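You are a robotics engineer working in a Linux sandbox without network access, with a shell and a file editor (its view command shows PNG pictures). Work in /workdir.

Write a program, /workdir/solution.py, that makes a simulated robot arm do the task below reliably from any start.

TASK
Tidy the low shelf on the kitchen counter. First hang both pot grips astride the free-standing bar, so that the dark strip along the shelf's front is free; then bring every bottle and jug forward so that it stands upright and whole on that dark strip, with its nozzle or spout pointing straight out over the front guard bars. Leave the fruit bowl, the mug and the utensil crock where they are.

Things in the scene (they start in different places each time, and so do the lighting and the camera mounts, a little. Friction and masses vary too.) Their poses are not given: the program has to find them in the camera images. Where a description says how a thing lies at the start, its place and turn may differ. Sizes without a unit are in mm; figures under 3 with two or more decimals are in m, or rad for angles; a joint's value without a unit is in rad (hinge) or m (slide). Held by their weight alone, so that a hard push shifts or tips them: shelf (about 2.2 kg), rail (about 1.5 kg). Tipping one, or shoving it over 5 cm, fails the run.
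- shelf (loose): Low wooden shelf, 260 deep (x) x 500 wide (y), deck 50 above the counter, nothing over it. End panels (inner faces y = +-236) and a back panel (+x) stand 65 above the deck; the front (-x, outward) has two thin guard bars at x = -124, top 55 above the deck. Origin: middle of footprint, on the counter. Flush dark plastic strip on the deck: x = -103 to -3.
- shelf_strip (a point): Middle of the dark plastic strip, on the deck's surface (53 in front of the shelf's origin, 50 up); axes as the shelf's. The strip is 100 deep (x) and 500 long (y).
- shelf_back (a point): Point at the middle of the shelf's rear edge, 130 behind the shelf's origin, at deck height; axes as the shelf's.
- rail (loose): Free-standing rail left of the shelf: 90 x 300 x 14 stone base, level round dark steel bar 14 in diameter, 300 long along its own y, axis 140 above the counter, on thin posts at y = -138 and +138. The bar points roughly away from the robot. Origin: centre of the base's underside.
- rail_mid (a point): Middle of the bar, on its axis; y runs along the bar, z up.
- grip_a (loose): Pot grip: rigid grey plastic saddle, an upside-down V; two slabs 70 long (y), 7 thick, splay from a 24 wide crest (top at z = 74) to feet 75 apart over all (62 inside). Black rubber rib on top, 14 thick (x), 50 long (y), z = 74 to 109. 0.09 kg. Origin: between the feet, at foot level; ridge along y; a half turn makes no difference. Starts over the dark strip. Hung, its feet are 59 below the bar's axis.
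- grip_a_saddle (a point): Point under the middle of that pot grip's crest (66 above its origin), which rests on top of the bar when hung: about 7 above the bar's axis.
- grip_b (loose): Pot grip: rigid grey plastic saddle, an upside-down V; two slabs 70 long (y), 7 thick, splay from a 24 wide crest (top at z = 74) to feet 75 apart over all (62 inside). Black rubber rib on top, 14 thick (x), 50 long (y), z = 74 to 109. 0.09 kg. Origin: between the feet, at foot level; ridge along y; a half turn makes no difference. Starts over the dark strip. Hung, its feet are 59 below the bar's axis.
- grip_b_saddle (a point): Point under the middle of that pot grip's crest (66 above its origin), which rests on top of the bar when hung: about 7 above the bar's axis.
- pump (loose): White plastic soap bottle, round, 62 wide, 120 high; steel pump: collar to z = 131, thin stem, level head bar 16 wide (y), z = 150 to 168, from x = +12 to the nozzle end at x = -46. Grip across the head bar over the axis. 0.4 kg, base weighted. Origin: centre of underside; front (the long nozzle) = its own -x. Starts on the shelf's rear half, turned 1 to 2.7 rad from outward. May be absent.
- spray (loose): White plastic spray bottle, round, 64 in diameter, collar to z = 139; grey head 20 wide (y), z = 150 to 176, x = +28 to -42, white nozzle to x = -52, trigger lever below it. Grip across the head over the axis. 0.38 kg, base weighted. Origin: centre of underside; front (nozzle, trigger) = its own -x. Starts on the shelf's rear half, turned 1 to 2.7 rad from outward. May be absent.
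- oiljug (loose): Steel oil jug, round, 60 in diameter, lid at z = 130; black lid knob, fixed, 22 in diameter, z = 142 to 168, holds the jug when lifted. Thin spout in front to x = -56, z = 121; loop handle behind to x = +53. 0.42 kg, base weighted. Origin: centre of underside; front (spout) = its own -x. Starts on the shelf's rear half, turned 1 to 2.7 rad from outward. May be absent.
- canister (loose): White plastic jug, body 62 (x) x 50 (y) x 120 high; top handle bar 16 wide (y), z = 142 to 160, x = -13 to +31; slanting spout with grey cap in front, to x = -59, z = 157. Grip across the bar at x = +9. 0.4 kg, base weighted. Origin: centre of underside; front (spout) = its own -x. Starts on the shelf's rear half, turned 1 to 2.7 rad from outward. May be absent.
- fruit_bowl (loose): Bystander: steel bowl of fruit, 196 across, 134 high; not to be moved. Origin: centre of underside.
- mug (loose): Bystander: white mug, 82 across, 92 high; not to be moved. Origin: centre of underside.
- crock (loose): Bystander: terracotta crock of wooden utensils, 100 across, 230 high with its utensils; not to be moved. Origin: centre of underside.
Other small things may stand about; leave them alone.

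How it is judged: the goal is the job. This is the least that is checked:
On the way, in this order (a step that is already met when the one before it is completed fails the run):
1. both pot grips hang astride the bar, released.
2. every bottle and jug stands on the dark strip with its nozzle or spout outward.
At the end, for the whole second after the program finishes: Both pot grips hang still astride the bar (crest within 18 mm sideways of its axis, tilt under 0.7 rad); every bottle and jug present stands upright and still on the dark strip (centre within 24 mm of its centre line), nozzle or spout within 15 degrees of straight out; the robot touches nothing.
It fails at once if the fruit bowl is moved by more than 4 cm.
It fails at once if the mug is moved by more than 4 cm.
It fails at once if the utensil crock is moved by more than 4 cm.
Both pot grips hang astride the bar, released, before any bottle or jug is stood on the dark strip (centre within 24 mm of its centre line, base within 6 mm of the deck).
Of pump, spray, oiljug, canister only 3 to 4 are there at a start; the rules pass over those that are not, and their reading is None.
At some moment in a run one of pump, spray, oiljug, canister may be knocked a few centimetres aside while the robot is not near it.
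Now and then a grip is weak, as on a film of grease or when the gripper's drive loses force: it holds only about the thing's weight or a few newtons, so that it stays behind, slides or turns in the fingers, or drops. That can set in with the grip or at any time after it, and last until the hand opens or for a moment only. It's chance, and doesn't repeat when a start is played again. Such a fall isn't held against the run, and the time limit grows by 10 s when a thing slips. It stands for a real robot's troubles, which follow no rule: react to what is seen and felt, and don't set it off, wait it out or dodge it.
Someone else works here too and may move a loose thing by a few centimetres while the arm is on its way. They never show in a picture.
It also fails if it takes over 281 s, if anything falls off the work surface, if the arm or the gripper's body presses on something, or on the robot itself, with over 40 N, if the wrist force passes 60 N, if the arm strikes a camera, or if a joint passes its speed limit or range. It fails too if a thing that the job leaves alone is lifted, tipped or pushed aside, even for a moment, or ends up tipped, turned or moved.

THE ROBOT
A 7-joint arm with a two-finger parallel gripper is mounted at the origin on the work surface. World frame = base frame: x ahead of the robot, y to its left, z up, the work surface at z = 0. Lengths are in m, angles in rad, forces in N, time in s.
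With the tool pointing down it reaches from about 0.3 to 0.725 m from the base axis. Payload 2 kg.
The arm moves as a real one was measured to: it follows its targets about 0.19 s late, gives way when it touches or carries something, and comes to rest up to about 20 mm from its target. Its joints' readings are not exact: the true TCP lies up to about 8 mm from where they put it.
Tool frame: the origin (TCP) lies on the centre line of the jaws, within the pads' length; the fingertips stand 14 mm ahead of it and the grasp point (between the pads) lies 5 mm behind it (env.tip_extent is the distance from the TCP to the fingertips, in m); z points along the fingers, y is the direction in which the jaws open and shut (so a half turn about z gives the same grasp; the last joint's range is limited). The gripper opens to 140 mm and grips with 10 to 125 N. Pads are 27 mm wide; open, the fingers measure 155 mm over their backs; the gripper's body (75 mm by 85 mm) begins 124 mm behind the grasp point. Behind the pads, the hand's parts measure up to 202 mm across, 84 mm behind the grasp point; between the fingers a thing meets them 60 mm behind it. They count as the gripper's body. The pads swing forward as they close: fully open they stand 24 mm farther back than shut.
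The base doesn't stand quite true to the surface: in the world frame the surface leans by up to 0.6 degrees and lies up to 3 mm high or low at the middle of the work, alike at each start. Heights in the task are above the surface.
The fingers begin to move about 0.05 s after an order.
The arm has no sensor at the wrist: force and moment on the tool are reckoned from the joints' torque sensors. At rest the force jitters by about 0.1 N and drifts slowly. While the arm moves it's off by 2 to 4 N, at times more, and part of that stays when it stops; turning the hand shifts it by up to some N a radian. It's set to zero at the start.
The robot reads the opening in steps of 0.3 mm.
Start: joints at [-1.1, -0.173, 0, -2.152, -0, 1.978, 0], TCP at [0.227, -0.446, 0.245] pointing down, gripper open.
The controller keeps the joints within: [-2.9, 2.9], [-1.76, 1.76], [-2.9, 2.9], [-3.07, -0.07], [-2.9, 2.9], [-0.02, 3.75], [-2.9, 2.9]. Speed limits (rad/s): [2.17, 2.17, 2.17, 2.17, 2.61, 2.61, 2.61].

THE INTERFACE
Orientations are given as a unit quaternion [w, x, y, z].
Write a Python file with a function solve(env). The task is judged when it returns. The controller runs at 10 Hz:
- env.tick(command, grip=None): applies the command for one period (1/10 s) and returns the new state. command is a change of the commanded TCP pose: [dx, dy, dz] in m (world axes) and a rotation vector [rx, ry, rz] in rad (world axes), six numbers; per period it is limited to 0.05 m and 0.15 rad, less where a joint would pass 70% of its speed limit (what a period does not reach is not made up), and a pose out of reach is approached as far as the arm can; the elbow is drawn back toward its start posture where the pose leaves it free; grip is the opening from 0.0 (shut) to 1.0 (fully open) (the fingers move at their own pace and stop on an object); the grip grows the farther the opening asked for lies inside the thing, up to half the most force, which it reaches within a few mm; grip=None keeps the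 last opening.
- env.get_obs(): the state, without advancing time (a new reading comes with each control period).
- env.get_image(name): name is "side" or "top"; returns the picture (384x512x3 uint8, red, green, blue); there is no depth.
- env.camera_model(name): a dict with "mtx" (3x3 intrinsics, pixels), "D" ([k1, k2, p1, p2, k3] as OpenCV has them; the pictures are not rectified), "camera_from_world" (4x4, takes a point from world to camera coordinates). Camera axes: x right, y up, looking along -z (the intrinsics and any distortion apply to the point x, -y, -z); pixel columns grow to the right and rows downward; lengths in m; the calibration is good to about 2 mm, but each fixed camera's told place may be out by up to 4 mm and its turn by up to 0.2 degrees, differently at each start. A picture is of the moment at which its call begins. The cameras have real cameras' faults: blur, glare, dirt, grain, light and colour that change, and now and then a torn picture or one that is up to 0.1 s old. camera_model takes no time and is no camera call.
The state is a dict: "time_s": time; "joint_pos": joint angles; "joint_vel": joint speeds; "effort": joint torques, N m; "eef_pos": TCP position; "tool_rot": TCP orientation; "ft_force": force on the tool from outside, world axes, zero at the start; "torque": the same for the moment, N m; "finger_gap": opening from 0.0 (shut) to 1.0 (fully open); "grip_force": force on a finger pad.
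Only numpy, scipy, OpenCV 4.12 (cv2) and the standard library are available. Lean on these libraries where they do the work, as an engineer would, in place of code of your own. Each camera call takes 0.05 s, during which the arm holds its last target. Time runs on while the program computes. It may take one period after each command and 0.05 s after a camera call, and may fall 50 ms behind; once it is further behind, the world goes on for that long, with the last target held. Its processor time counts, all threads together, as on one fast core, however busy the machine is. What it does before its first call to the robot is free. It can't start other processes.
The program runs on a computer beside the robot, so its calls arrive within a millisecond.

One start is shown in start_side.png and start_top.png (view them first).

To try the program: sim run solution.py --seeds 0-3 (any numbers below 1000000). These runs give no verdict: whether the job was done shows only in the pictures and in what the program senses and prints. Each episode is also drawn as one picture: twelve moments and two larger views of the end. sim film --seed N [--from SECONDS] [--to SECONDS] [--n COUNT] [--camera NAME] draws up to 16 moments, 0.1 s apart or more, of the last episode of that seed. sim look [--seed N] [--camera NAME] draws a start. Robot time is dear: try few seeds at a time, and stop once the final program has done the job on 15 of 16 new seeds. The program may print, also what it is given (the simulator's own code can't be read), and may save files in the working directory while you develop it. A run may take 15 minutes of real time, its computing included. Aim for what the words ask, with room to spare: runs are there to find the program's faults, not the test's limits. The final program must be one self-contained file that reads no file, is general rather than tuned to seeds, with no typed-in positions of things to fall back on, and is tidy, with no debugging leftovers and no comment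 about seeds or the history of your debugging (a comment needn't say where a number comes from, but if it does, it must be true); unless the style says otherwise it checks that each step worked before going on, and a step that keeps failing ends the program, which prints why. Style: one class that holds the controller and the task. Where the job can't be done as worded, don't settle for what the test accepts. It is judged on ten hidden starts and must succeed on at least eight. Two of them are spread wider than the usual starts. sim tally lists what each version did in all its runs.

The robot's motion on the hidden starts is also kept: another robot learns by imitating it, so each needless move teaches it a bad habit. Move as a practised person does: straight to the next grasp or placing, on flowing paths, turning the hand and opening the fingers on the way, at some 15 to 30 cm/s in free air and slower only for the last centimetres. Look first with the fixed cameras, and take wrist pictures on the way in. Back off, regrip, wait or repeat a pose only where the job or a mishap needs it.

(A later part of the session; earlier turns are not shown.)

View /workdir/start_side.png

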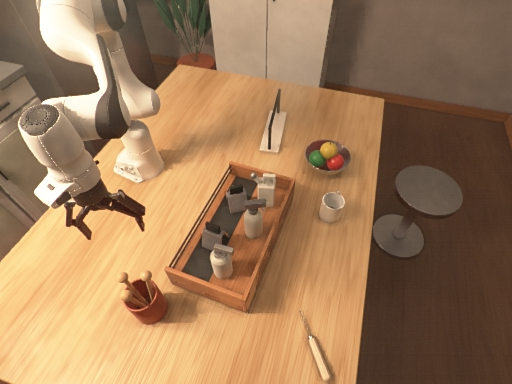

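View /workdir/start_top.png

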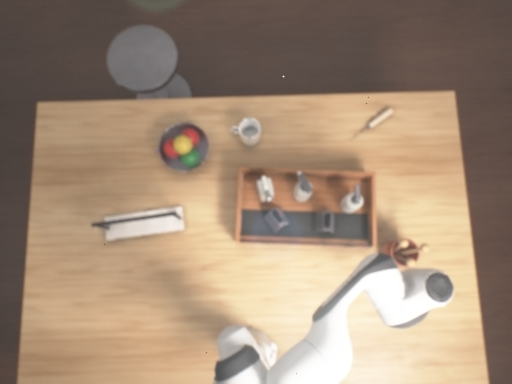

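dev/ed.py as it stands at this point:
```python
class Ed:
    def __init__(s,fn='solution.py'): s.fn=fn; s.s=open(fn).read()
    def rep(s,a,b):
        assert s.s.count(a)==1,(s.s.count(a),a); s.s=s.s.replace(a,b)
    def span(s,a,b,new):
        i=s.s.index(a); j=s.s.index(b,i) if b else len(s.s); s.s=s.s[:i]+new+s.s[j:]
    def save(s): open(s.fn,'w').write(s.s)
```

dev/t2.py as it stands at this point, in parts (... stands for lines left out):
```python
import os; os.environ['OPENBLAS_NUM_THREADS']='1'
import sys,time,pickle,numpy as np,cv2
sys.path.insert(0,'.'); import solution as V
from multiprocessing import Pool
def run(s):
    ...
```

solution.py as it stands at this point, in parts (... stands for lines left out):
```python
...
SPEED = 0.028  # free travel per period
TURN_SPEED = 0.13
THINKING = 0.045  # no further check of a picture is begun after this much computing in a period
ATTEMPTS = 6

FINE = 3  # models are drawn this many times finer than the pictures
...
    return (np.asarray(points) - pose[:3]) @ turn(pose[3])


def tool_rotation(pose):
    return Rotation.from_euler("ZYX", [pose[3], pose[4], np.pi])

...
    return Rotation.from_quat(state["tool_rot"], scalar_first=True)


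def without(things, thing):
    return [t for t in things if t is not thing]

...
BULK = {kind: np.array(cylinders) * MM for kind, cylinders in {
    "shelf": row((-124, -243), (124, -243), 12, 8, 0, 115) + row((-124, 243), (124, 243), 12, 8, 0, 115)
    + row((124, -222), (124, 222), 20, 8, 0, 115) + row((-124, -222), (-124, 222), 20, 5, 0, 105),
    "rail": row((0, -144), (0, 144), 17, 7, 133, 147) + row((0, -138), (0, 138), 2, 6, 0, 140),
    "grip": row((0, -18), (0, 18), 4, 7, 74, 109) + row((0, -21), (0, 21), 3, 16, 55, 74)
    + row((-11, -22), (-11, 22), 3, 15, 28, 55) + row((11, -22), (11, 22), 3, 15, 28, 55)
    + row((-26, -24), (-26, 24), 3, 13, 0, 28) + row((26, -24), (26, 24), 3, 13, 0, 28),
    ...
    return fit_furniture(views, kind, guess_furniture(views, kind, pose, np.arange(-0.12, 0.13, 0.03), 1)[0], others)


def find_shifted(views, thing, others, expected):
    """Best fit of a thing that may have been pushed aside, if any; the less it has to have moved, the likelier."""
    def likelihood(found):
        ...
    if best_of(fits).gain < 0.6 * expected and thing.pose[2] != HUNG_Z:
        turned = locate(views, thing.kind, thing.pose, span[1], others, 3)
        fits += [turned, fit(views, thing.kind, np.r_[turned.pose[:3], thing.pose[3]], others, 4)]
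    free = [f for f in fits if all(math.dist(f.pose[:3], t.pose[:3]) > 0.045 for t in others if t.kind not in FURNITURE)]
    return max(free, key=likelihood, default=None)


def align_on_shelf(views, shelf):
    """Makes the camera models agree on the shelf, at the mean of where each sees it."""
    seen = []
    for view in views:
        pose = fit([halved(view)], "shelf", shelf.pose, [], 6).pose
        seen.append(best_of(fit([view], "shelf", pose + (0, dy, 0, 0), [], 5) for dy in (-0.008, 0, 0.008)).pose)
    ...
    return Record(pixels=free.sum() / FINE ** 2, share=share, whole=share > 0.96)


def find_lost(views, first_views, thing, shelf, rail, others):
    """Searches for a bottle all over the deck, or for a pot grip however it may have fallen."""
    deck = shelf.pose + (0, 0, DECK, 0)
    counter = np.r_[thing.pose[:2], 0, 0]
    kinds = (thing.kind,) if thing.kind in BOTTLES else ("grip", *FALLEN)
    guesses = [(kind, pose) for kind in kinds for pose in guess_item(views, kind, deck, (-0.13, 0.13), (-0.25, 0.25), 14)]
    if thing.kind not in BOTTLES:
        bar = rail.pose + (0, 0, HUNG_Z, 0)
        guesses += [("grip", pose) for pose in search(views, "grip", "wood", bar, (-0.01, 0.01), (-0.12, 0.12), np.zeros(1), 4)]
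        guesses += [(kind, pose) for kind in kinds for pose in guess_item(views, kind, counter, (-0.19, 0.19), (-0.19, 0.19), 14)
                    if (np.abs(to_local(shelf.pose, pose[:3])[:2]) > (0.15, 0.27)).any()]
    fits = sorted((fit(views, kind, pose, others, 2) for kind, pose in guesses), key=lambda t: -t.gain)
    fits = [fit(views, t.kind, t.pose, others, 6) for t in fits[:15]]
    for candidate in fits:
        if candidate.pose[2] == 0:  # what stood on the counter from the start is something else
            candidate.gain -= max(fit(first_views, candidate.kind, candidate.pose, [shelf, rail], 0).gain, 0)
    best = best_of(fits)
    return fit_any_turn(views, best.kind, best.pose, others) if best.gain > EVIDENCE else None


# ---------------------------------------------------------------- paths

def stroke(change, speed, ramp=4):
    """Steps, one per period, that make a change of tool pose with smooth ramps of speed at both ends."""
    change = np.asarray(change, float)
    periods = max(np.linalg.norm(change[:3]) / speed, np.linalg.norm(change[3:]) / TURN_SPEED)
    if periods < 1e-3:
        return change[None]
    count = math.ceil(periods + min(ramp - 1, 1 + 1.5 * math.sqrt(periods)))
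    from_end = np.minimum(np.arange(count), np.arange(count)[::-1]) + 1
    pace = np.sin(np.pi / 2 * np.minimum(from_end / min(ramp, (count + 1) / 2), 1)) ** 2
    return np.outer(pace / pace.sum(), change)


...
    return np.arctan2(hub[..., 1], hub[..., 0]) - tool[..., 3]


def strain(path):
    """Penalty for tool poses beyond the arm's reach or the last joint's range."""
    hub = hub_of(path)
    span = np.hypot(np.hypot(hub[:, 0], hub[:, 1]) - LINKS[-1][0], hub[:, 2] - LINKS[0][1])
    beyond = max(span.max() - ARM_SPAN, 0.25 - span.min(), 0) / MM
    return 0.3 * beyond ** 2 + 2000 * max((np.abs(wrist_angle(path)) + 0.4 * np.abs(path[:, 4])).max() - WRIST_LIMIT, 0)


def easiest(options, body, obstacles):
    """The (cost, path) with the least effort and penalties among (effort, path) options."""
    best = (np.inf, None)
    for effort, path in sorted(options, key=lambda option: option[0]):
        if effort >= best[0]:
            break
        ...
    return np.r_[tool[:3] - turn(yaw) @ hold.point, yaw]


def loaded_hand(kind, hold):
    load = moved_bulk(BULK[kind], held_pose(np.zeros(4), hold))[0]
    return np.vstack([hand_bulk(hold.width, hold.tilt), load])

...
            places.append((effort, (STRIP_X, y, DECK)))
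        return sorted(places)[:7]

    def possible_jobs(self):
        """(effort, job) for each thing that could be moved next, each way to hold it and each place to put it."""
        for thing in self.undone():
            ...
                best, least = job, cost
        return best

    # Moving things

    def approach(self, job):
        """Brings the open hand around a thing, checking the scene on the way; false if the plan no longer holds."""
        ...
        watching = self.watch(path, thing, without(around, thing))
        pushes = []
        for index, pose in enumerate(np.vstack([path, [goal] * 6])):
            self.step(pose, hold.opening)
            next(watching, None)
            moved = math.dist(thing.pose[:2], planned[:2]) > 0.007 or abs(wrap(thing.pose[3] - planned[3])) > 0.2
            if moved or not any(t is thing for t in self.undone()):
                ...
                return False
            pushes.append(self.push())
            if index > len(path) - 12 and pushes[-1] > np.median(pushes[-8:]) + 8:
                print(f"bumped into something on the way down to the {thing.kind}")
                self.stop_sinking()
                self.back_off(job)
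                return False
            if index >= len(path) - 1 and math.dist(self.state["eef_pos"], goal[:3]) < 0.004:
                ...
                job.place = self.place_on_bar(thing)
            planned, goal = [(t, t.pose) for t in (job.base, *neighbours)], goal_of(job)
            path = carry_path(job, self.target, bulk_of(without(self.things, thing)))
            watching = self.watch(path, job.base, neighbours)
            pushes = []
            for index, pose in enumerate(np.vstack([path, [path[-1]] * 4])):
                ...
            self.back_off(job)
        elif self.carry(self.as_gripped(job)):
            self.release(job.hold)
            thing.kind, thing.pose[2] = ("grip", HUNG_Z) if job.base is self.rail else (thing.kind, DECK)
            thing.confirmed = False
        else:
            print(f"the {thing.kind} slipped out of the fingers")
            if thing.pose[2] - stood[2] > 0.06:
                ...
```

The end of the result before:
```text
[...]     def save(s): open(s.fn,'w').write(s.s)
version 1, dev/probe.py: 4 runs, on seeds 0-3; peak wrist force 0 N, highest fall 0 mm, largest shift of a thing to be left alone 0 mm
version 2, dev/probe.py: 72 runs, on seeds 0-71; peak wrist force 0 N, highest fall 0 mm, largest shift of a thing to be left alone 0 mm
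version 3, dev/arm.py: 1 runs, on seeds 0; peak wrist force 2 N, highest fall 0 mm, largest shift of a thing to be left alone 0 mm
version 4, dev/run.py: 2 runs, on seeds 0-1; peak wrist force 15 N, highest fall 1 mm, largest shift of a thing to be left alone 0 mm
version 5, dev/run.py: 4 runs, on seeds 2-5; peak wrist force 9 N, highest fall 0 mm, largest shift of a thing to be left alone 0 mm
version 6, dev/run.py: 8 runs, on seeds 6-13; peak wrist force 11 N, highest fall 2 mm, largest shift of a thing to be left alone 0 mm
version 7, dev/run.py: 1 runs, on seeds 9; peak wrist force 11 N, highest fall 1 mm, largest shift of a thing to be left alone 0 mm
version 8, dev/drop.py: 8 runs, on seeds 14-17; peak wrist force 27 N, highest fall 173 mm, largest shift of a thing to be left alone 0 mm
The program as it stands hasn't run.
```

```bash
cd /workdir && sed -n '848,1080p' solution.py
```

```text

def altered(record, **changes):
    return Record(**{**vars(record), **changes})


def bottle_holds(bottle, goal, tool_yaw):
    """(awkwardness, hold, hold at the goal, final yaw) for ways to turn a bottle within the last joint's range."""
    usual = HOLDS[bottle.kind]
    short = wrap(goal[3] - bottle.pose[3])
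    for twist in (short, short - math.copysign(2 * np.pi, short)):
        angles = wrist_angle(np.array([[*bottle.pose, 0], [*goal[:3], bottle.pose[3] + twist, 0]]))
        reach = WRIST_LIMIT - 0.01
        if bottle.kind == "oiljug":  # its round knob can be gripped from any side
            wishes = tool_yaw - bottle.pose[3] + np.array([0, -0.8, 0.8])
            squares = np.unique(np.clip(wishes, angles.max() - reach + 0.1, angles.min() + reach - 0.1))
        else:
            squares = np.pi * (round(angles[0] / np.pi) + np.array([-1, 0, 1]))
        for square in squares:
            # Jaws that come down a little askew turn the head square as they shut.
            first, last = np.clip(square, angles - reach, angles + reach)
            if abs(first - square) < (0.01 if bottle.kind == "oiljug" else 0.42) and abs(last - square) < 0.04:
                hold = altered(usual, yaw=first, tilt=0.0, opening=usual.width + 0.04)
                yield 60 * abs(first - square), hold, altered(hold, yaw=last), bottle.pose[3] + twist


def grip_holds(grip, goal):
    """The same for a pot grip. A fallen one is righted on the way, by tilting the hand about its jaw axis."""
    usual = HOLDS[grip.kind]
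    neutral = wrist_angle(np.r_[grip.pose, 0])
    for yaw in neutral + wrap(usual.yaw - neutral + np.array([0, np.pi])):
        ways = []
        if grip.kind in FALLEN:
            fall, origin = FALLEN[grip.kind]
            righting = -fall.as_rotvec() @ turn(yaw)[:, 1]
            for share, play in itertools.product((0.5, 0.35), (0.04, 0.026)):
                hold = altered(usual, yaw=yaw, tilt=-share * righting, opening=usual.width + play)
                upright = altered(hold, point=fall.inv().apply(hold.point - origin), tilt=hold.tilt + righting)
                ways.append((100 * (0.5 - share) + 600 * (0.04 - play), hold, upright))
        else:
            for tilt, slide, play in itertools.product((0, -0.25, 0.25, -0.45, 0.45), (0, -0.01, 0.01), (0.04, 0.026)):
                hold = altered(usual, point=np.add(usual.point, (0, slide, 0.006 * abs(tilt))), yaw=yaw, tilt=tilt,
                               opening=usual.width + play)
                ways.append((40 * abs(tilt) + 600 * abs(slide) + 600 * (0.04 - play), hold, hold))
        neutral_end = wrist_angle(np.r_[goal[:3], yaw, 0])
        for way, end in itertools.product(ways, neutral_end + wrap(goal[3] - neutral_end + np.array([0, np.pi]))):
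            yield *way, end


def goal_of(job):
    """The pose at which a job's thing is to be let go, from where the shelf or the rail now stands."""
    return np.r_[to_world(job.base.pose, job.place), job.yaw + wrap(job.base.pose[3] - job.yaw, np.pi)]


def carry_path(job, start, obstacles):
    """The tool's path from `start` until the held thing is at its goal."""
    kind, end = job.thing.kind, tool_pose(goal_of(job) - (0, 0, 0.002, 0), job.final_hold)
    body = loaded_hand(kind, job.final_hold)
    if kind in BOTTLES:
        over_the_top = [(effort + 200, path) for effort, path in arches(start, end, [end[2] + 0.2])]
        return easiest([*glides(start, end), *over_the_top], body, obstacles)[1]
    if math.dist(start[:2], end[:2]) < 0.07 and start[2] > end[2] and np.abs(start - end)[3:].max() < 0.3:
        heights = {start[2], max(start[2], end[2] + 0.08)}  # already over the bar, which has been moved
        return easiest(arches(start, end, heights), loaded_hand("grip", job.final_hold), obstacles)[1]
    if kind in FALLEN:  # it is righted above everything on the shelf
        return max(arches(start, end, [0.335]), key=lambda option: option[0])[1]

    def lifting(aside):
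        path = blend(start, (0, vertical(0.17)), (0, stroke((*aside, 0, 0, 0), 0.012)))
        return crowding(path, body, obstacles) + 400 * math.hypot(*aside)

    sidestep = min([(0, 0)] + [(0.02 * math.cos(a), 0.02 * math.sin(a)) for a in np.arange(8) * np.pi / 4], key=lifting)
    return easiest(arches(start, end, job.hold.point[2] + np.array([0.175, 0.215, 0.253]), sidestep), body, obstacles)[1]


# ---------------------------------------------------------------- controller and task

class ShelfTidier:
    """Drives the arm, keeps track of the scene and works through the task."""

    def __init__(self, env):
        self.env = env
        self.state = self.earlier = env.get_obs()
        self.target = self.measured(0.0)
        self.history = np.tile(np.r_[self.state["time_s"], self.target], (len(RESPONSE) + 1, 1))
        self.sent = (self.target[:3], tool_rotation(self.target))
        self.integral, self.trim, self.joint_drift, self.load = np.zeros(6), np.zeros(6), np.zeros(7), 0.0
        self.hand_sightings, self.hand_offset = [np.zeros(3)], np.zeros(3)
        self.cameras, self.first_views, self.things, self.grips, self.bottles = [], [], [], [], []
        self.shelf = self.rail = self.held = None

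    # Arm and hand

    def measured(self, yaw_near):
        yaw, tilt, _ = rotation_of(self.state).as_euler("ZYX")
        return np.r_[self.state["eef_pos"], yaw_near + wrap(yaw - yaw_near), tilt]

    def gap(self):
        return self.state["finger_gap"] * STROKE

    def push(self):
        return self.state["ft_force"][2]

    def update_trim(self, target):
        """The trim on the command makes up for joint friction and load, and for the error that remains."""
        ages = (self.state["time_s"] - self.history[1:, 0]) / PERIOD
        due = self.history[0, 1:] + np.interp(ages, range(len(RESPONSE)), RESPONSE) @ np.diff(self.history[:, 1:], axis=0)
        error = np.r_[due[:3] - self.state["eef_pos"], (tool_rotation(due) * rotation_of(self.state).inv()).as_rotvec()]
        limit = np.repeat([0.04, 0.25], 3)
        self.integral = np.clip(self.integral + np.repeat([0.1, 0.06], 3) * error, -limit, limit)
        arm = jacobian(self.state)
        motion = np.r_[target[:3] - self.target[:3], (tool_rotation(target) * tool_rotation(self.target).inv()).as_rotvec()]
        self.joint_drift = np.clip(self.joint_drift + np.clip(np.linalg.pinv(arm) @ motion / 0.004, -0.8, 0.8), -1, 1)
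        torque = JOINT_FRICTION * self.joint_drift + arm[2] * (2.0 + self.load)
        give = arm @ np.linalg.solve(arm.T @ TOOL_STIFFNESS @ arm + JOINT_STIFFNESS, torque)
        self.trim = give + self.integral + 0.45 * error

    def step(self, target=None, opening=None):
        """One period toward a tool pose. Positions are as the cameras see them, not as the joints tell them."""
        target = self.target if target is None else target
        self.load += 0.5 * ((HOLDS[self.held.kind].weight if self.held else 0.0) - self.load)
        self.update_trim(target)
        self.hand_offset += np.clip(np.median(self.hand_sightings[-7:], 0) - self.hand_offset, -2 * MM, 2 * MM)
        place, rotation = self.sent
        shift = target[:3] + self.trim[:3] - self.hand_offset - place
        twist = (Rotation.from_rotvec(self.trim[3:]) * tool_rotation(target) * rotation.inv()).as_rotvec()
        shift *= 0.045 / max(np.linalg.norm(shift), 0.045)
        twist *= 0.145 / max(np.linalg.norm(twist), 0.145)
        self.sent = (place + shift, Rotation.from_rotvec(twist) * rotation)
        self.target, self.earlier = target, self.state
        state = self.env.tick(np.r_[shift, twist], None if opening is None else opening / STROKE)
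        self.state = {**state, "eef_pos": state["eef_pos"] + self.hand_offset}
        self.history = np.vstack([self.history[1:], np.r_[state["time_s"] - PERIOD, target]])

    def follow(self, path):
        for pose in path:
            self.step(pose)
        self.settle(0.01)

    def settle(self, tolerance):
        for _ in range(6):
            if math.dist(self.state["eef_pos"], self.target[:3]) < tolerance:
                break
            self.step()

    def stop_sinking(self):
        """Drops the part of a descent that the arm has not made yet."""
        height = self.state["eef_pos"][2]
        if height > self.target[2]:
            self.target = np.r_[self.target[:2], height, self.target[3:]]

    def close(self, hold):
        """Shuts the jaws; true if they hold something of the right width firmly."""
        for count in range(8):
            self.step(opening=0.0)
            if self.state["grip_force"] > 40 or count > 1 and self.earlier["finger_gap"] * STROKE - self.gap() < 0.001:
                if self.gap() < hold.width + 0.004:
                    break
        return -0.007 < self.gap() - hold.width < 0.004 and self.state["grip_force"] > 12

    def release(self, hold):
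        self.held = None
        for _ in range(8):
            self.step(opening=hold.opening)
            if self.gap() > hold.opening - 0.012:
                break

    def stand_back(self, swing):
        """Draws the hand back toward the base, out of both cameras' way."""
        azimuth = np.clip(math.atan2(self.target[1], self.target[0]) + swing, -0.6, 1.2)
        yaw = np.clip(self.target[3], azimuth - WRIST_LIMIT + 0.1, azimuth + WRIST_LIMIT - 0.1)
        height = max(self.target[2], 0.3)
        goal = np.array([0.31 * math.cos(azimuth), 0.31 * math.sin(azimuth), height, yaw, 0])
        _, path = easiest(arches(self.target, goal, [height]), hand_bulk(self.gap(), self.target[4]), bulk_of(self.things))
        self.follow(path)

    # Seeing

    def look_over_scene(self):
        for _ in range(3):
            self.cameras = [make_camera(name, self.env.camera_model(name)) for name in BLUR]
            self.first_views = [make_view(c, [self.env.get_image(c.name) for _ in range(5)]) for c in self.cameras]
            self.things = survey(self.first_views)
            if self.things:
                break
        else:
            raise RuntimeError("cannot make out two pot grips and at least three bottles on the shelf")
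        for thing in self.things:
            thing.attempts, thing.confirmed, thing.missing = 0, True, False
            thing.gain_per_pixel = {v.camera.name: max(thing.gains[v.camera.name], EVIDENCE)
                                    / max(sight(v, thing, without(self.things, thing)).pixels, 200) for v in self.first_views}
        self.shelf, self.rail = self.things[:2]
        self.grips = [t for t in self.things if t.kind == "grip"]
        self.bottles = [t for t in self.things if t.kind in BOTTLES]

    def take_view(self, camera, frames=1):
        view = make_view(camera, [self.env.get_image(camera.name) for _ in range(frames)])
        hide_arm(view, arm_outline(self.state) + arm_outline(self.earlier))
        match_colours(view)
        return view

    def spot_hand(self, view):
        """Notes how far the open pads are seen from where the joints put them."""
        view = altered(view, clear=np.ones_like(view.clear))
        hide_arm(view, arm_outline(self.state, with_pads=False))
        pads = Record(kind="pads", shape=pads_shape(self.state), pose=np.r_[self.state["eef_pos"], 0])
        window = make_window(view, pads, self.things)
        pose, (cost,) = refine([window], pads.pose, 1.5 * MM * np.eye(4)[:2], 8)
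        offset = pose[:3] - pads.pose[:3] + self.hand_offset
        if compare(window, None).cost - cost > EVIDENCE and np.linalg.norm(offset) < 0.018:
            # One view says nothing along its line of sight: take the likeliest offset that looks the same.
            ray, trust = pose[:3] - view.camera.eye, np.array([1, 1, 3])
            self.hand_sightings.append(offset - ray * (ray @ (trust * offset)) / (ray @ (trust * ray)))

    def watch(self, path, focus, others):
        """Looks at the focus again and again on the last part of a path, and at other things in the time left.

        This is a generator, to be advanced once in each period.
        """
        side, top = self.cameras
        yield from itertools.repeat(None, len(path) - 19)
        views, waiting = [self.take_view(top)], list(others)
        yield
        while math.dist(self.state["eef_pos"], path[-1, :3]) > (0.02 if focus is self.rail else 0.035):
            views = [views[0], self.take_view(side)]
            self.check(focus, views[1:])
            if not self.held:
                self.spot_hand(views[1])
            yield
            began = time.process_time()
            while waiting and time.process_time() - began < THINKING:
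                self.check(waiting.pop(0), views)
            yield from itertools.repeat(None, 4 if focus is self.shelf else 1)
```

```bash
cd /workdir && cat > dev/e9.py <<'EOF'
from ed import Ed
e=Ed()
e.rep('ATTEMPTS = 6','ATTEMPTS = 8')
e.rep('''def altered(record, **changes):
    return Record(**{**vars(record), **changes})


''','')
e.rep('''def without(things, thing):''','''def altered(record, **changes):
    return Record(**{**vars(record), **changes})


def without(things, thing):''')
e.rep('''    if kind in FALLEN:
        for part in parts:
            part.corners = toppled(kind, part.corners)
    return shape(*parts)
''','''    if kind not in FALLEN:
        return shape(*parts)
    solid = shape(*[altered(part, corners=toppled(kind, part.corners)) for part in parts])
    return altered(solid, middles=solid.middles * (1, 1, 3))  # so that the upper slab is drawn last
''')
e.span('HOLDS = {','\n\n\ndef row','''HOLDS = {kind: Record(kind=kind, point=np.array(point), yaw=yaw, tilt=0.0, width=width, weight=weight)
         for kind, point, yaw, width, weight in [
             ("grip", (0, 0, 0.099), np.pi / 2, 0.014, 0.9),
             ("grip on end", toppled("grip on end", (0, 0.004, 0.1)), np.pi / 2, 0.014, 0.9),
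             ("grip on side", toppled("grip on side", (-0.009, 0, 0.06)), 0.0, 0.070, 0.9),
             ("pump", (-0.002, 0, 0.157), 0.0, 0.016, 3.9),
             ("spray", (0, 0, 0.164), 0.0, 0.020, 3.7),
             ("oiljug", (0, 0, 0.156), 0.0, 0.022, 4.1),
             ("canister", (0.009, 0, 0.150), 0.0, 0.016, 3.9)]}''')
e.rep('''row((0, -138), (0, 138), 2, 6, 0, 140),''','''row((0, -138), (0, 138), 2, 6, 0, 140)
    + row((0, -110), (0, 110), 6, 47, 0, 14),''')
e.rep('''def find_shifted(''','''def stands_free(pose, others):
    return all(math.dist(pose[:3], t.pose[:3]) > 0.042 for t in others if t.kind not in FURNITURE)


def find_shifted(''')
e.span('    free = [f for f in fits if all(','\n\n\ndef align_on_shelf','''    return max((f for f in fits if stands_free(f.pose, others)), key=likelihood, default=None)''')
e.span('def find_lost(','\n\n\n# ---------------------------------------------------------------- paths','''def find_lost(views, first_views, thing, shelf, rail, others):
    """Searches for a bottle all over the deck, or for a pot grip wherever and however it may have fallen."""
    def on_counter(xs, ys):
        return [(kind, pose) for kind in kinds for pose in guess_item(views, kind, np.zeros(4), xs, ys, 16)
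                if not over_shelf(shelf, pose, 0.02)]

    def likeliest(guesses):
        fits = [fit(views, kind, pose, others, 2) for kind, pose in guesses if stands_free(pose, others)]
        fits = [fit(views, t.kind, t.pose, others, 6) for t in sorted(fits, key=lambda t: -t.gain)[:15]]
        for found in fits:
            if found.pose[2] == 0:  # what stood on the counter from the start is something else
                found.gain -= max(fit(first_views, found.kind, found.pose, [shelf, rail], 0).gain, 0)
        return best_of([altered(thing, gain=0), *(t for t in fits if stands_free(t.pose, others))])

    deck, bar = shelf.pose + (0, 0, DECK, 0), rail.pose + (0, 0, HUNG_Z, 0)
    kinds = (thing.kind,) if thing.kind in BOTTLES else ("grip", *FALLEN)
    nearby = [(kind, pose) for kind in kinds for pose in guess_item(views, kind, deck, (-0.1, 0.1), (-0.21, 0.21), 16)]
    if thing.kind not in BOTTLES:
        hanging = search(views, "grip", "wood", bar, (-0.01, 0.01), (-0.12, 0.12), np.zeros(1), 4)
        nearby += [("grip", pose) for pose in hanging] + on_counter(*np.add.outer(thing.pose[:2], (-0.19, 0.19)))
    best = likeliest(nearby)
    if thing.kind not in BOTTLES and best.gain < 3 * EVIDENCE:
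        best = best_of([best, likeliest(on_counter((0.05, 0.78), (-0.45, 0.68)))])
    return fit_any_turn(views, best.kind, best.pose, others) if best.gain > EVIDENCE else None


def clutter(view, spot):
    """How unlike the bare counter a view is around a spot."""
    x, y = np.meshgrid(*[np.linspace(-0.09, 0.09, 19)] * 2)
    pixels = project(view.camera, spot + np.dstack([x, y, 0 * x]))
    colours = cv2.remap(smooth(view.image, 2), np.float32(pixels), None, cv2.INTER_LINEAR) + 1
    return np.abs(np.log(colours / PAINT["counter"][0]) @ (1, 0, -1)).max()''')
e.rep('''def tool_rotation(pose):''','''def over_shelf(shelf, pose, margin):
    return (np.abs(to_local(shelf.pose, pose[:3])[:2]) < np.add((0.13, 0.25), margin)).all()


def tool_rotation(pose):''')
e.rep('np.linalg.norm(change[3:]) / TURN_SPEED)','math.hypot(change[3], 1.6 * change[4]) / TURN_SPEED)')
e.span('def strain(path):','\n\n\ndef easiest','''def strain(path):
    """Penalty for tool poses that are out of reach, straighten the wrist or pass the last joint's range."""
    hub = hub_of(path)
    radius = np.hypot(hub[:, 0], hub[:, 1])
    span = np.hypot(radius - LINKS[-1][0], hub[:, 2] - LINKS[0][1])
    lean = np.hypot(path[:, 0], path[:, 1]) - radius
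    beyond = max(span.max() - ARM_SPAN, 0.25 - span.min(), lean.max() - 0.17, 0) / MM
    twist = np.abs(wrist_angle(path)) + 0.4 * np.abs(path[:, 4])
    return 0.3 * beyond ** 2 + 2000 * max(twist.max() - WRIST_LIMIT, 0)''')
e.rep('''def loaded_hand(kind, hold):
    load = moved_bulk(BULK[kind],''','''def loaded_hand(hold):
    load = moved_bulk(BULK[hold.kind],''')
e.rep('altered(usual, yaw=first, tilt=0.0, opening','altered(usual, yaw=first, opening')
e.span('def grip_holds(grip, goal):','\n\n\n# ---------------------------------------------------------------- controller','''def upright_holds(usual):
    """Holds on the rib of a standing pot grip; the hand may lean or sit off centre to keep clear of the bottles."""
    for tilt, slide, play in itertools.product((0, -0.25, 0.25, -0.45, 0.45), (0, -0.01, 0.01), (0.04, 0.026)):
        hold = altered(usual, point=usual.point + (0, slide, 0.006 * abs(tilt)), tilt=tilt, opening=usual.width + play)
        yield 40 * abs(tilt) + 600 * abs(slide) + 600 * (0.04 - play), hold, hold


def fallen_holds(usual):
    """Holds that right a fallen pot grip by tilting the hand, or else only lift it out of a tight spot."""
    fall, origin = FALLEN[usual.kind]
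    righting = -fall.as_rotvec() @ turn(usual.yaw)[:, 1]
    for play in (0.04, 0.026):
        for share in (0.5, 0.38):
            hold = altered(usual, tilt=-share * righting, opening=usual.width + play)
            upright = altered(hold, kind="grip", point=fall.inv().apply(hold.point - origin), tilt=hold.tilt + righting)
            yield 100 * (0.5 - share) + 600 * (0.04 - play), hold, upright
        for tilt in (0, -0.3, 0.3):
            hold = altered(usual, point=usual.point + (0, 0, 0.005), tilt=tilt, opening=usual.width + play)
            yield 90 + 40 * abs(tilt) + 600 * (0.04 - play), hold, hold


def grip_holds(grip, goal):
    """(awkwardness, hold, hold at the goal, final yaw) for ways to take a pot grip to its goal."""
    neutral = wrist_angle(np.r_[grip.pose, 0])
    for yaw in neutral + wrap(HOLDS[grip.kind].yaw - neutral + np.array([0, np.pi])):
        ways = (fallen_holds if grip.kind in FALLEN else upright_holds)(altered(HOLDS[grip.kind], yaw=yaw))
        neutral_end = wrist_angle(np.r_[goal[:3], yaw, 0])
        for way, end in itertools.product(ways, neutral_end + wrap(goal[3] - neutral_end + np.array([0, np.pi]))):
            yield *way, end


def goal_of(job):
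    """The pose at which a job's thing is to be let go, from where its base now stands."""
    return np.r_[to_world(job.base.pose, job.place), job.yaw + wrap(job.base.pose[3] - job.yaw, np.pi)]


def carry_path(job, start, obstacles):
    """The tool's path from `start` until the held thing is at its goal."""
    end, body = tool_pose(goal_of(job) - (0, 0, 0.002, 0), job.final_hold), loaded_hand(job.final_hold)
    if job.base.kind == "shelf":
        over_the_top = [(effort + 200, path) for effort, path in arches(start, end, [end[2] + 0.2])]
        return easiest([*glides(start, end), *over_the_top], body, obstacles)[1]
    nearby = math.dist(start[:2], end[:2]) < 0.07
    if job.base.kind == "counter":  # a fallen pot grip is lifted clear of everything before it is turned
        return max(arches(start, end, [0.15 if nearby else 0.335]), key=lambda option: option[0])[1]
    if nearby and start[2] > end[2] and np.abs(start - end)[3:].max() < 0.3:  # the bar has been moved under the hand
        return easiest(arches(start, end, {start[2], max(start[2], end[2] + 0.08)}), body, obstacles)[1]

    def lifting(aside):
        path = blend(start, (0, vertical(0.17)), (0, stroke((*aside, 0, 0, 0), 0.012)))
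        return crowding(path, body, obstacles) + 400 * math.hypot(*aside)

    sidestep = min([(0, 0)] + [0.02 * turn(a)[:2, 0] for a in np.arange(8) * np.pi / 4], key=lifting)
    heights = job.hold.point[2] + np.array([0.175, 0.215, 0.253])
    return easiest(arches(start, end, heights, sidestep), body, obstacles)[1]''')
# controller
e.rep('''        limit = np.repeat([0.04, 0.25], 3)
        self.integral = np.clip(self.integral + np.repeat([0.1, 0.06], 3) * error, -limit, limit)
''','''        self.astray = np.linalg.norm(error[:3]) > 0.03 or np.linalg.norm(error[3:]) > 0.25
        blocked = self.state["ft_force"] @ error[:3] < -15 * np.linalg.norm(error[:3])
        if not blocked:
            self.integral += np.repeat([0.1, 0.06], 3) * error
''')
e.rep('''        self.hand_sightings, self.hand_offset = [np''','''        self.astray = False
        self.hand_sightings, self.hand_offset = [np''')
e.rep('''    def step(self, target=None, opening=None):
        """One period toward a tool pose. Positions are as the cameras see them, not as the joints tell them."""
        target = self.target if target is None else target
''','''    def command(self, target, opening):
        """One period toward a tool pose. Positions are as the cameras see them, not as the joints tell them."""
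''')
e.rep('''    def follow(self, path):''','''    def step(self, target=None, opening=None):
        """Goes on to the next pose of a path, or holds the last one; waits for the arm if it is far behind."""
        for _ in range(40):
            self.command(self.target if target is None else target, opening)
            if not self.astray:
                return
        raise RuntimeError("the arm does not follow its path")

    def follow(self, path):''')
e.span('    def possible_jobs(self):','\n    # Moving things','''    def places_on_counter(self, grip):
        """(effort, base, place) for bare spots to set a fallen pot grip down, so turned that the hand leans sideways."""
        places = []
        for radius, azimuth in itertools.product((0.36, 0.44), np.arange(0, 1.5, 0.15)):
            pose = np.r_[radius * turn(azimuth)[:, 0], azimuth + np.pi / 2 - HOLDS[grip.kind].yaw]
            room = np.linalg.norm(bulk_of(without(self.things, grip))[:, :2] - pose[:2], axis=1).min()
            if not over_shelf(self.shelf, pose, 0.05):
                effort = 300 * clutter(self.first_views[1], pose[:3]) + 1500 * max(0.16 - room, 0)
                places.append((effort + 30 * math.dist(pose[:2], grip.pose[:2]), Record(kind="counter", pose=pose), (0, 0, 0.003)))
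        return sorted(places, key=lambda place: place[0])[:4]

    def places(self, thing):
        if thing.kind in BOTTLES:
            return [(effort, self.shelf, place) for effort, place in self.places_on_strip(thing)]
        return self.places_on_counter(thing) if thing.kind in FALLEN else [(0, self.rail, self.place_on_bar(thing))]

    def possible_jobs(self):
        """(effort, job) for each thing that could be moved next, each way to hold it and each place to put it."""
        for thing in self.undone():
            for detour, base, place in self.places(thing):
                goal = np.r_[to_world(base.pose, place), base.pose[3]]
                ways = bottle_holds(thing, goal, self.target[3]) if base is self.shelf else grip_holds(thing, goal)
                for awkwardness, hold, final_hold, yaw in ways:
                    swivel = abs(thing.pose[3] + hold.yaw - self.target[3])
                    travel = max(math.dist(thing.pose[:2], self.target[:2]) / SPEED, swivel / TURN_SPEED)
                    yield (detour + awkwardness + travel + 2 * swivel + 5 * abs(yaw - thing.pose[3]),
                           Record(thing=thing, hold=hold, final_hold=final_hold, base=base, place=place, yaw=yaw))

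    def choose_job(self):
        """The job with the least effort, counting tight spots, overreach and earlier bumps against it."""
        obstacles = {id(t): bulk_of(without(self.things, t)) for t in self.undone()}
        best, least = None, np.inf
        for effort, job in sorted(self.possible_jobs(), key=lambda option: option[0]):
            if effort + 3 >= least:
                break
            around = obstacles[id(job.thing)]
            start, end = tool_pose(job.thing.pose, job.hold), tool_pose(goal_of(job), job.final_hold)
            descent = start + np.outer((0, 0.02, 0.05, 0.09), (0, 0, 1, 0, 0))
            cost = effort + crowding(descent, hand_bulk(job.hold.opening, job.hold.tilt), around)
            cost += 100 * sum(math.dist(hub_of(start), hub_of(bump)) < 0.03 for bump in job.thing.bumps)
            if cost < least:
                cost += crowding(end[None], hand_bulk(job.hold.opening, job.final_hold.tilt), around)
            if cost < least and job.base is not self.shelf:
                cost += strain(np.array([start, end, end + (0, 0, 0.09, 0, 0)]))
            elif cost < least:
                carrying, path = easiest(glides(start, end), loaded_hand(job.final_hold), around)
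                cost += carrying - len(path)
            if cost < least:
                best, least = job, cost
        return best
''')
e.rep('thing.attempts, thing.confirmed, thing.missing = 0, True, False','thing.attempts, thing.bumps, thing.confirmed, thing.missing = 0, [], True, False')
e.rep('''down to the {thing.kind}")
''','''down to the {thing.kind}")
                thing.bumps.append(goal)
''')
e.rep('''            self.step(pose, hold.opening)
''','''            self.step(pose, hold.opening if index > 4 or hold.opening > self.gap() else None)
''')
e.rep('watching = self.watch(path, job.base, neighbours)','watching = self.watch(path, job.base, neighbours) if job.base.kind in FURNITURE else iter(())')
e.rep('''            thing.kind, thing.pose[2] = ("grip", HUNG_Z) if job.base is self.rail else (thing.kind, DECK)
            thing.confirmed = False
''','''            thing.kind, thing.confirmed = job.final_hold.kind, False
            thing.pose[2] = {"rail": HUNG_Z, "shelf": DECK, "counter": 0.0}[job.base.kind]
            thing.missing = job.base.kind == "counter"  # it may have rolled over
''')
e.save()
EOF
PYTHONPATH=dev python3 dev/e9.py && python3 -c "import solution" && sed -i "s/st\['k'\]<2/st['k']<1/; s/(17,12)/(15,12)/" dev/drop.py && cat dev/t2.py && ls data | head -20
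```

```text
import os; os.environ['OPENBLAS_NUM_THREADS']='1'
import sys,time,pickle,numpy as np,cv2
sys.path.insert(0,'.'); import solution as V
from multiprocessing import Pool
def run(s):
    d=pickle.load(open(f'data/s{s}.pkl','rb'))
    views=[V.make_view(V.make_camera(n,d['cam'][n]),d['img'][n]) for n in('side','top')]
    t0=time.process_time(); T=V.survey(views); t0=time.process_time()-t0
    if not T: print(s,'NONE'); return
    O=pickle.load(open(f'data/f{s}.pkl','rb'))[1]
    bad=[(t.kind,t.pose.round(3).tolist(),round(t.gain)) for t in T if not any(o.kind==t.kind and np.linalg.norm(o.pose[:2]-t.pose[:2])<.006 and abs(V.wrap(o.pose[3]-t.pose[3],np.pi if t.kind=='grip' else 2*np.pi))<.13 for o in O)]
    if bad or len(T)!=len(O): print(s,len(O),len(T),bad,flush=True)
    for v in views: v.features=None; v.camera.maps=None
    pickle.dump((views,T),open(f'data/g{s}.pkl','wb'))
    return t0,min(t.gain for t in T)
R=np.array([r for r in Pool(4).map(run,range(int(sys.argv[1]),int(sys.argv[2]))) if r]);print(R.mean(0),R.max(0),np.sort(R[:,1])[:8])
arm.pkl
f0.pkl
f1.pkl
f10.pkl
f11.pkl
f12.pkl
f13.pkl
f14.pkl
f15.pkl
f16.pkl
f17.pkl
f18.pkl
f19.pkl
f2.pkl
f20.pkl
f21.pkl
f22.pkl
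f23.pkl
f24.pkl
f25.pkl
```

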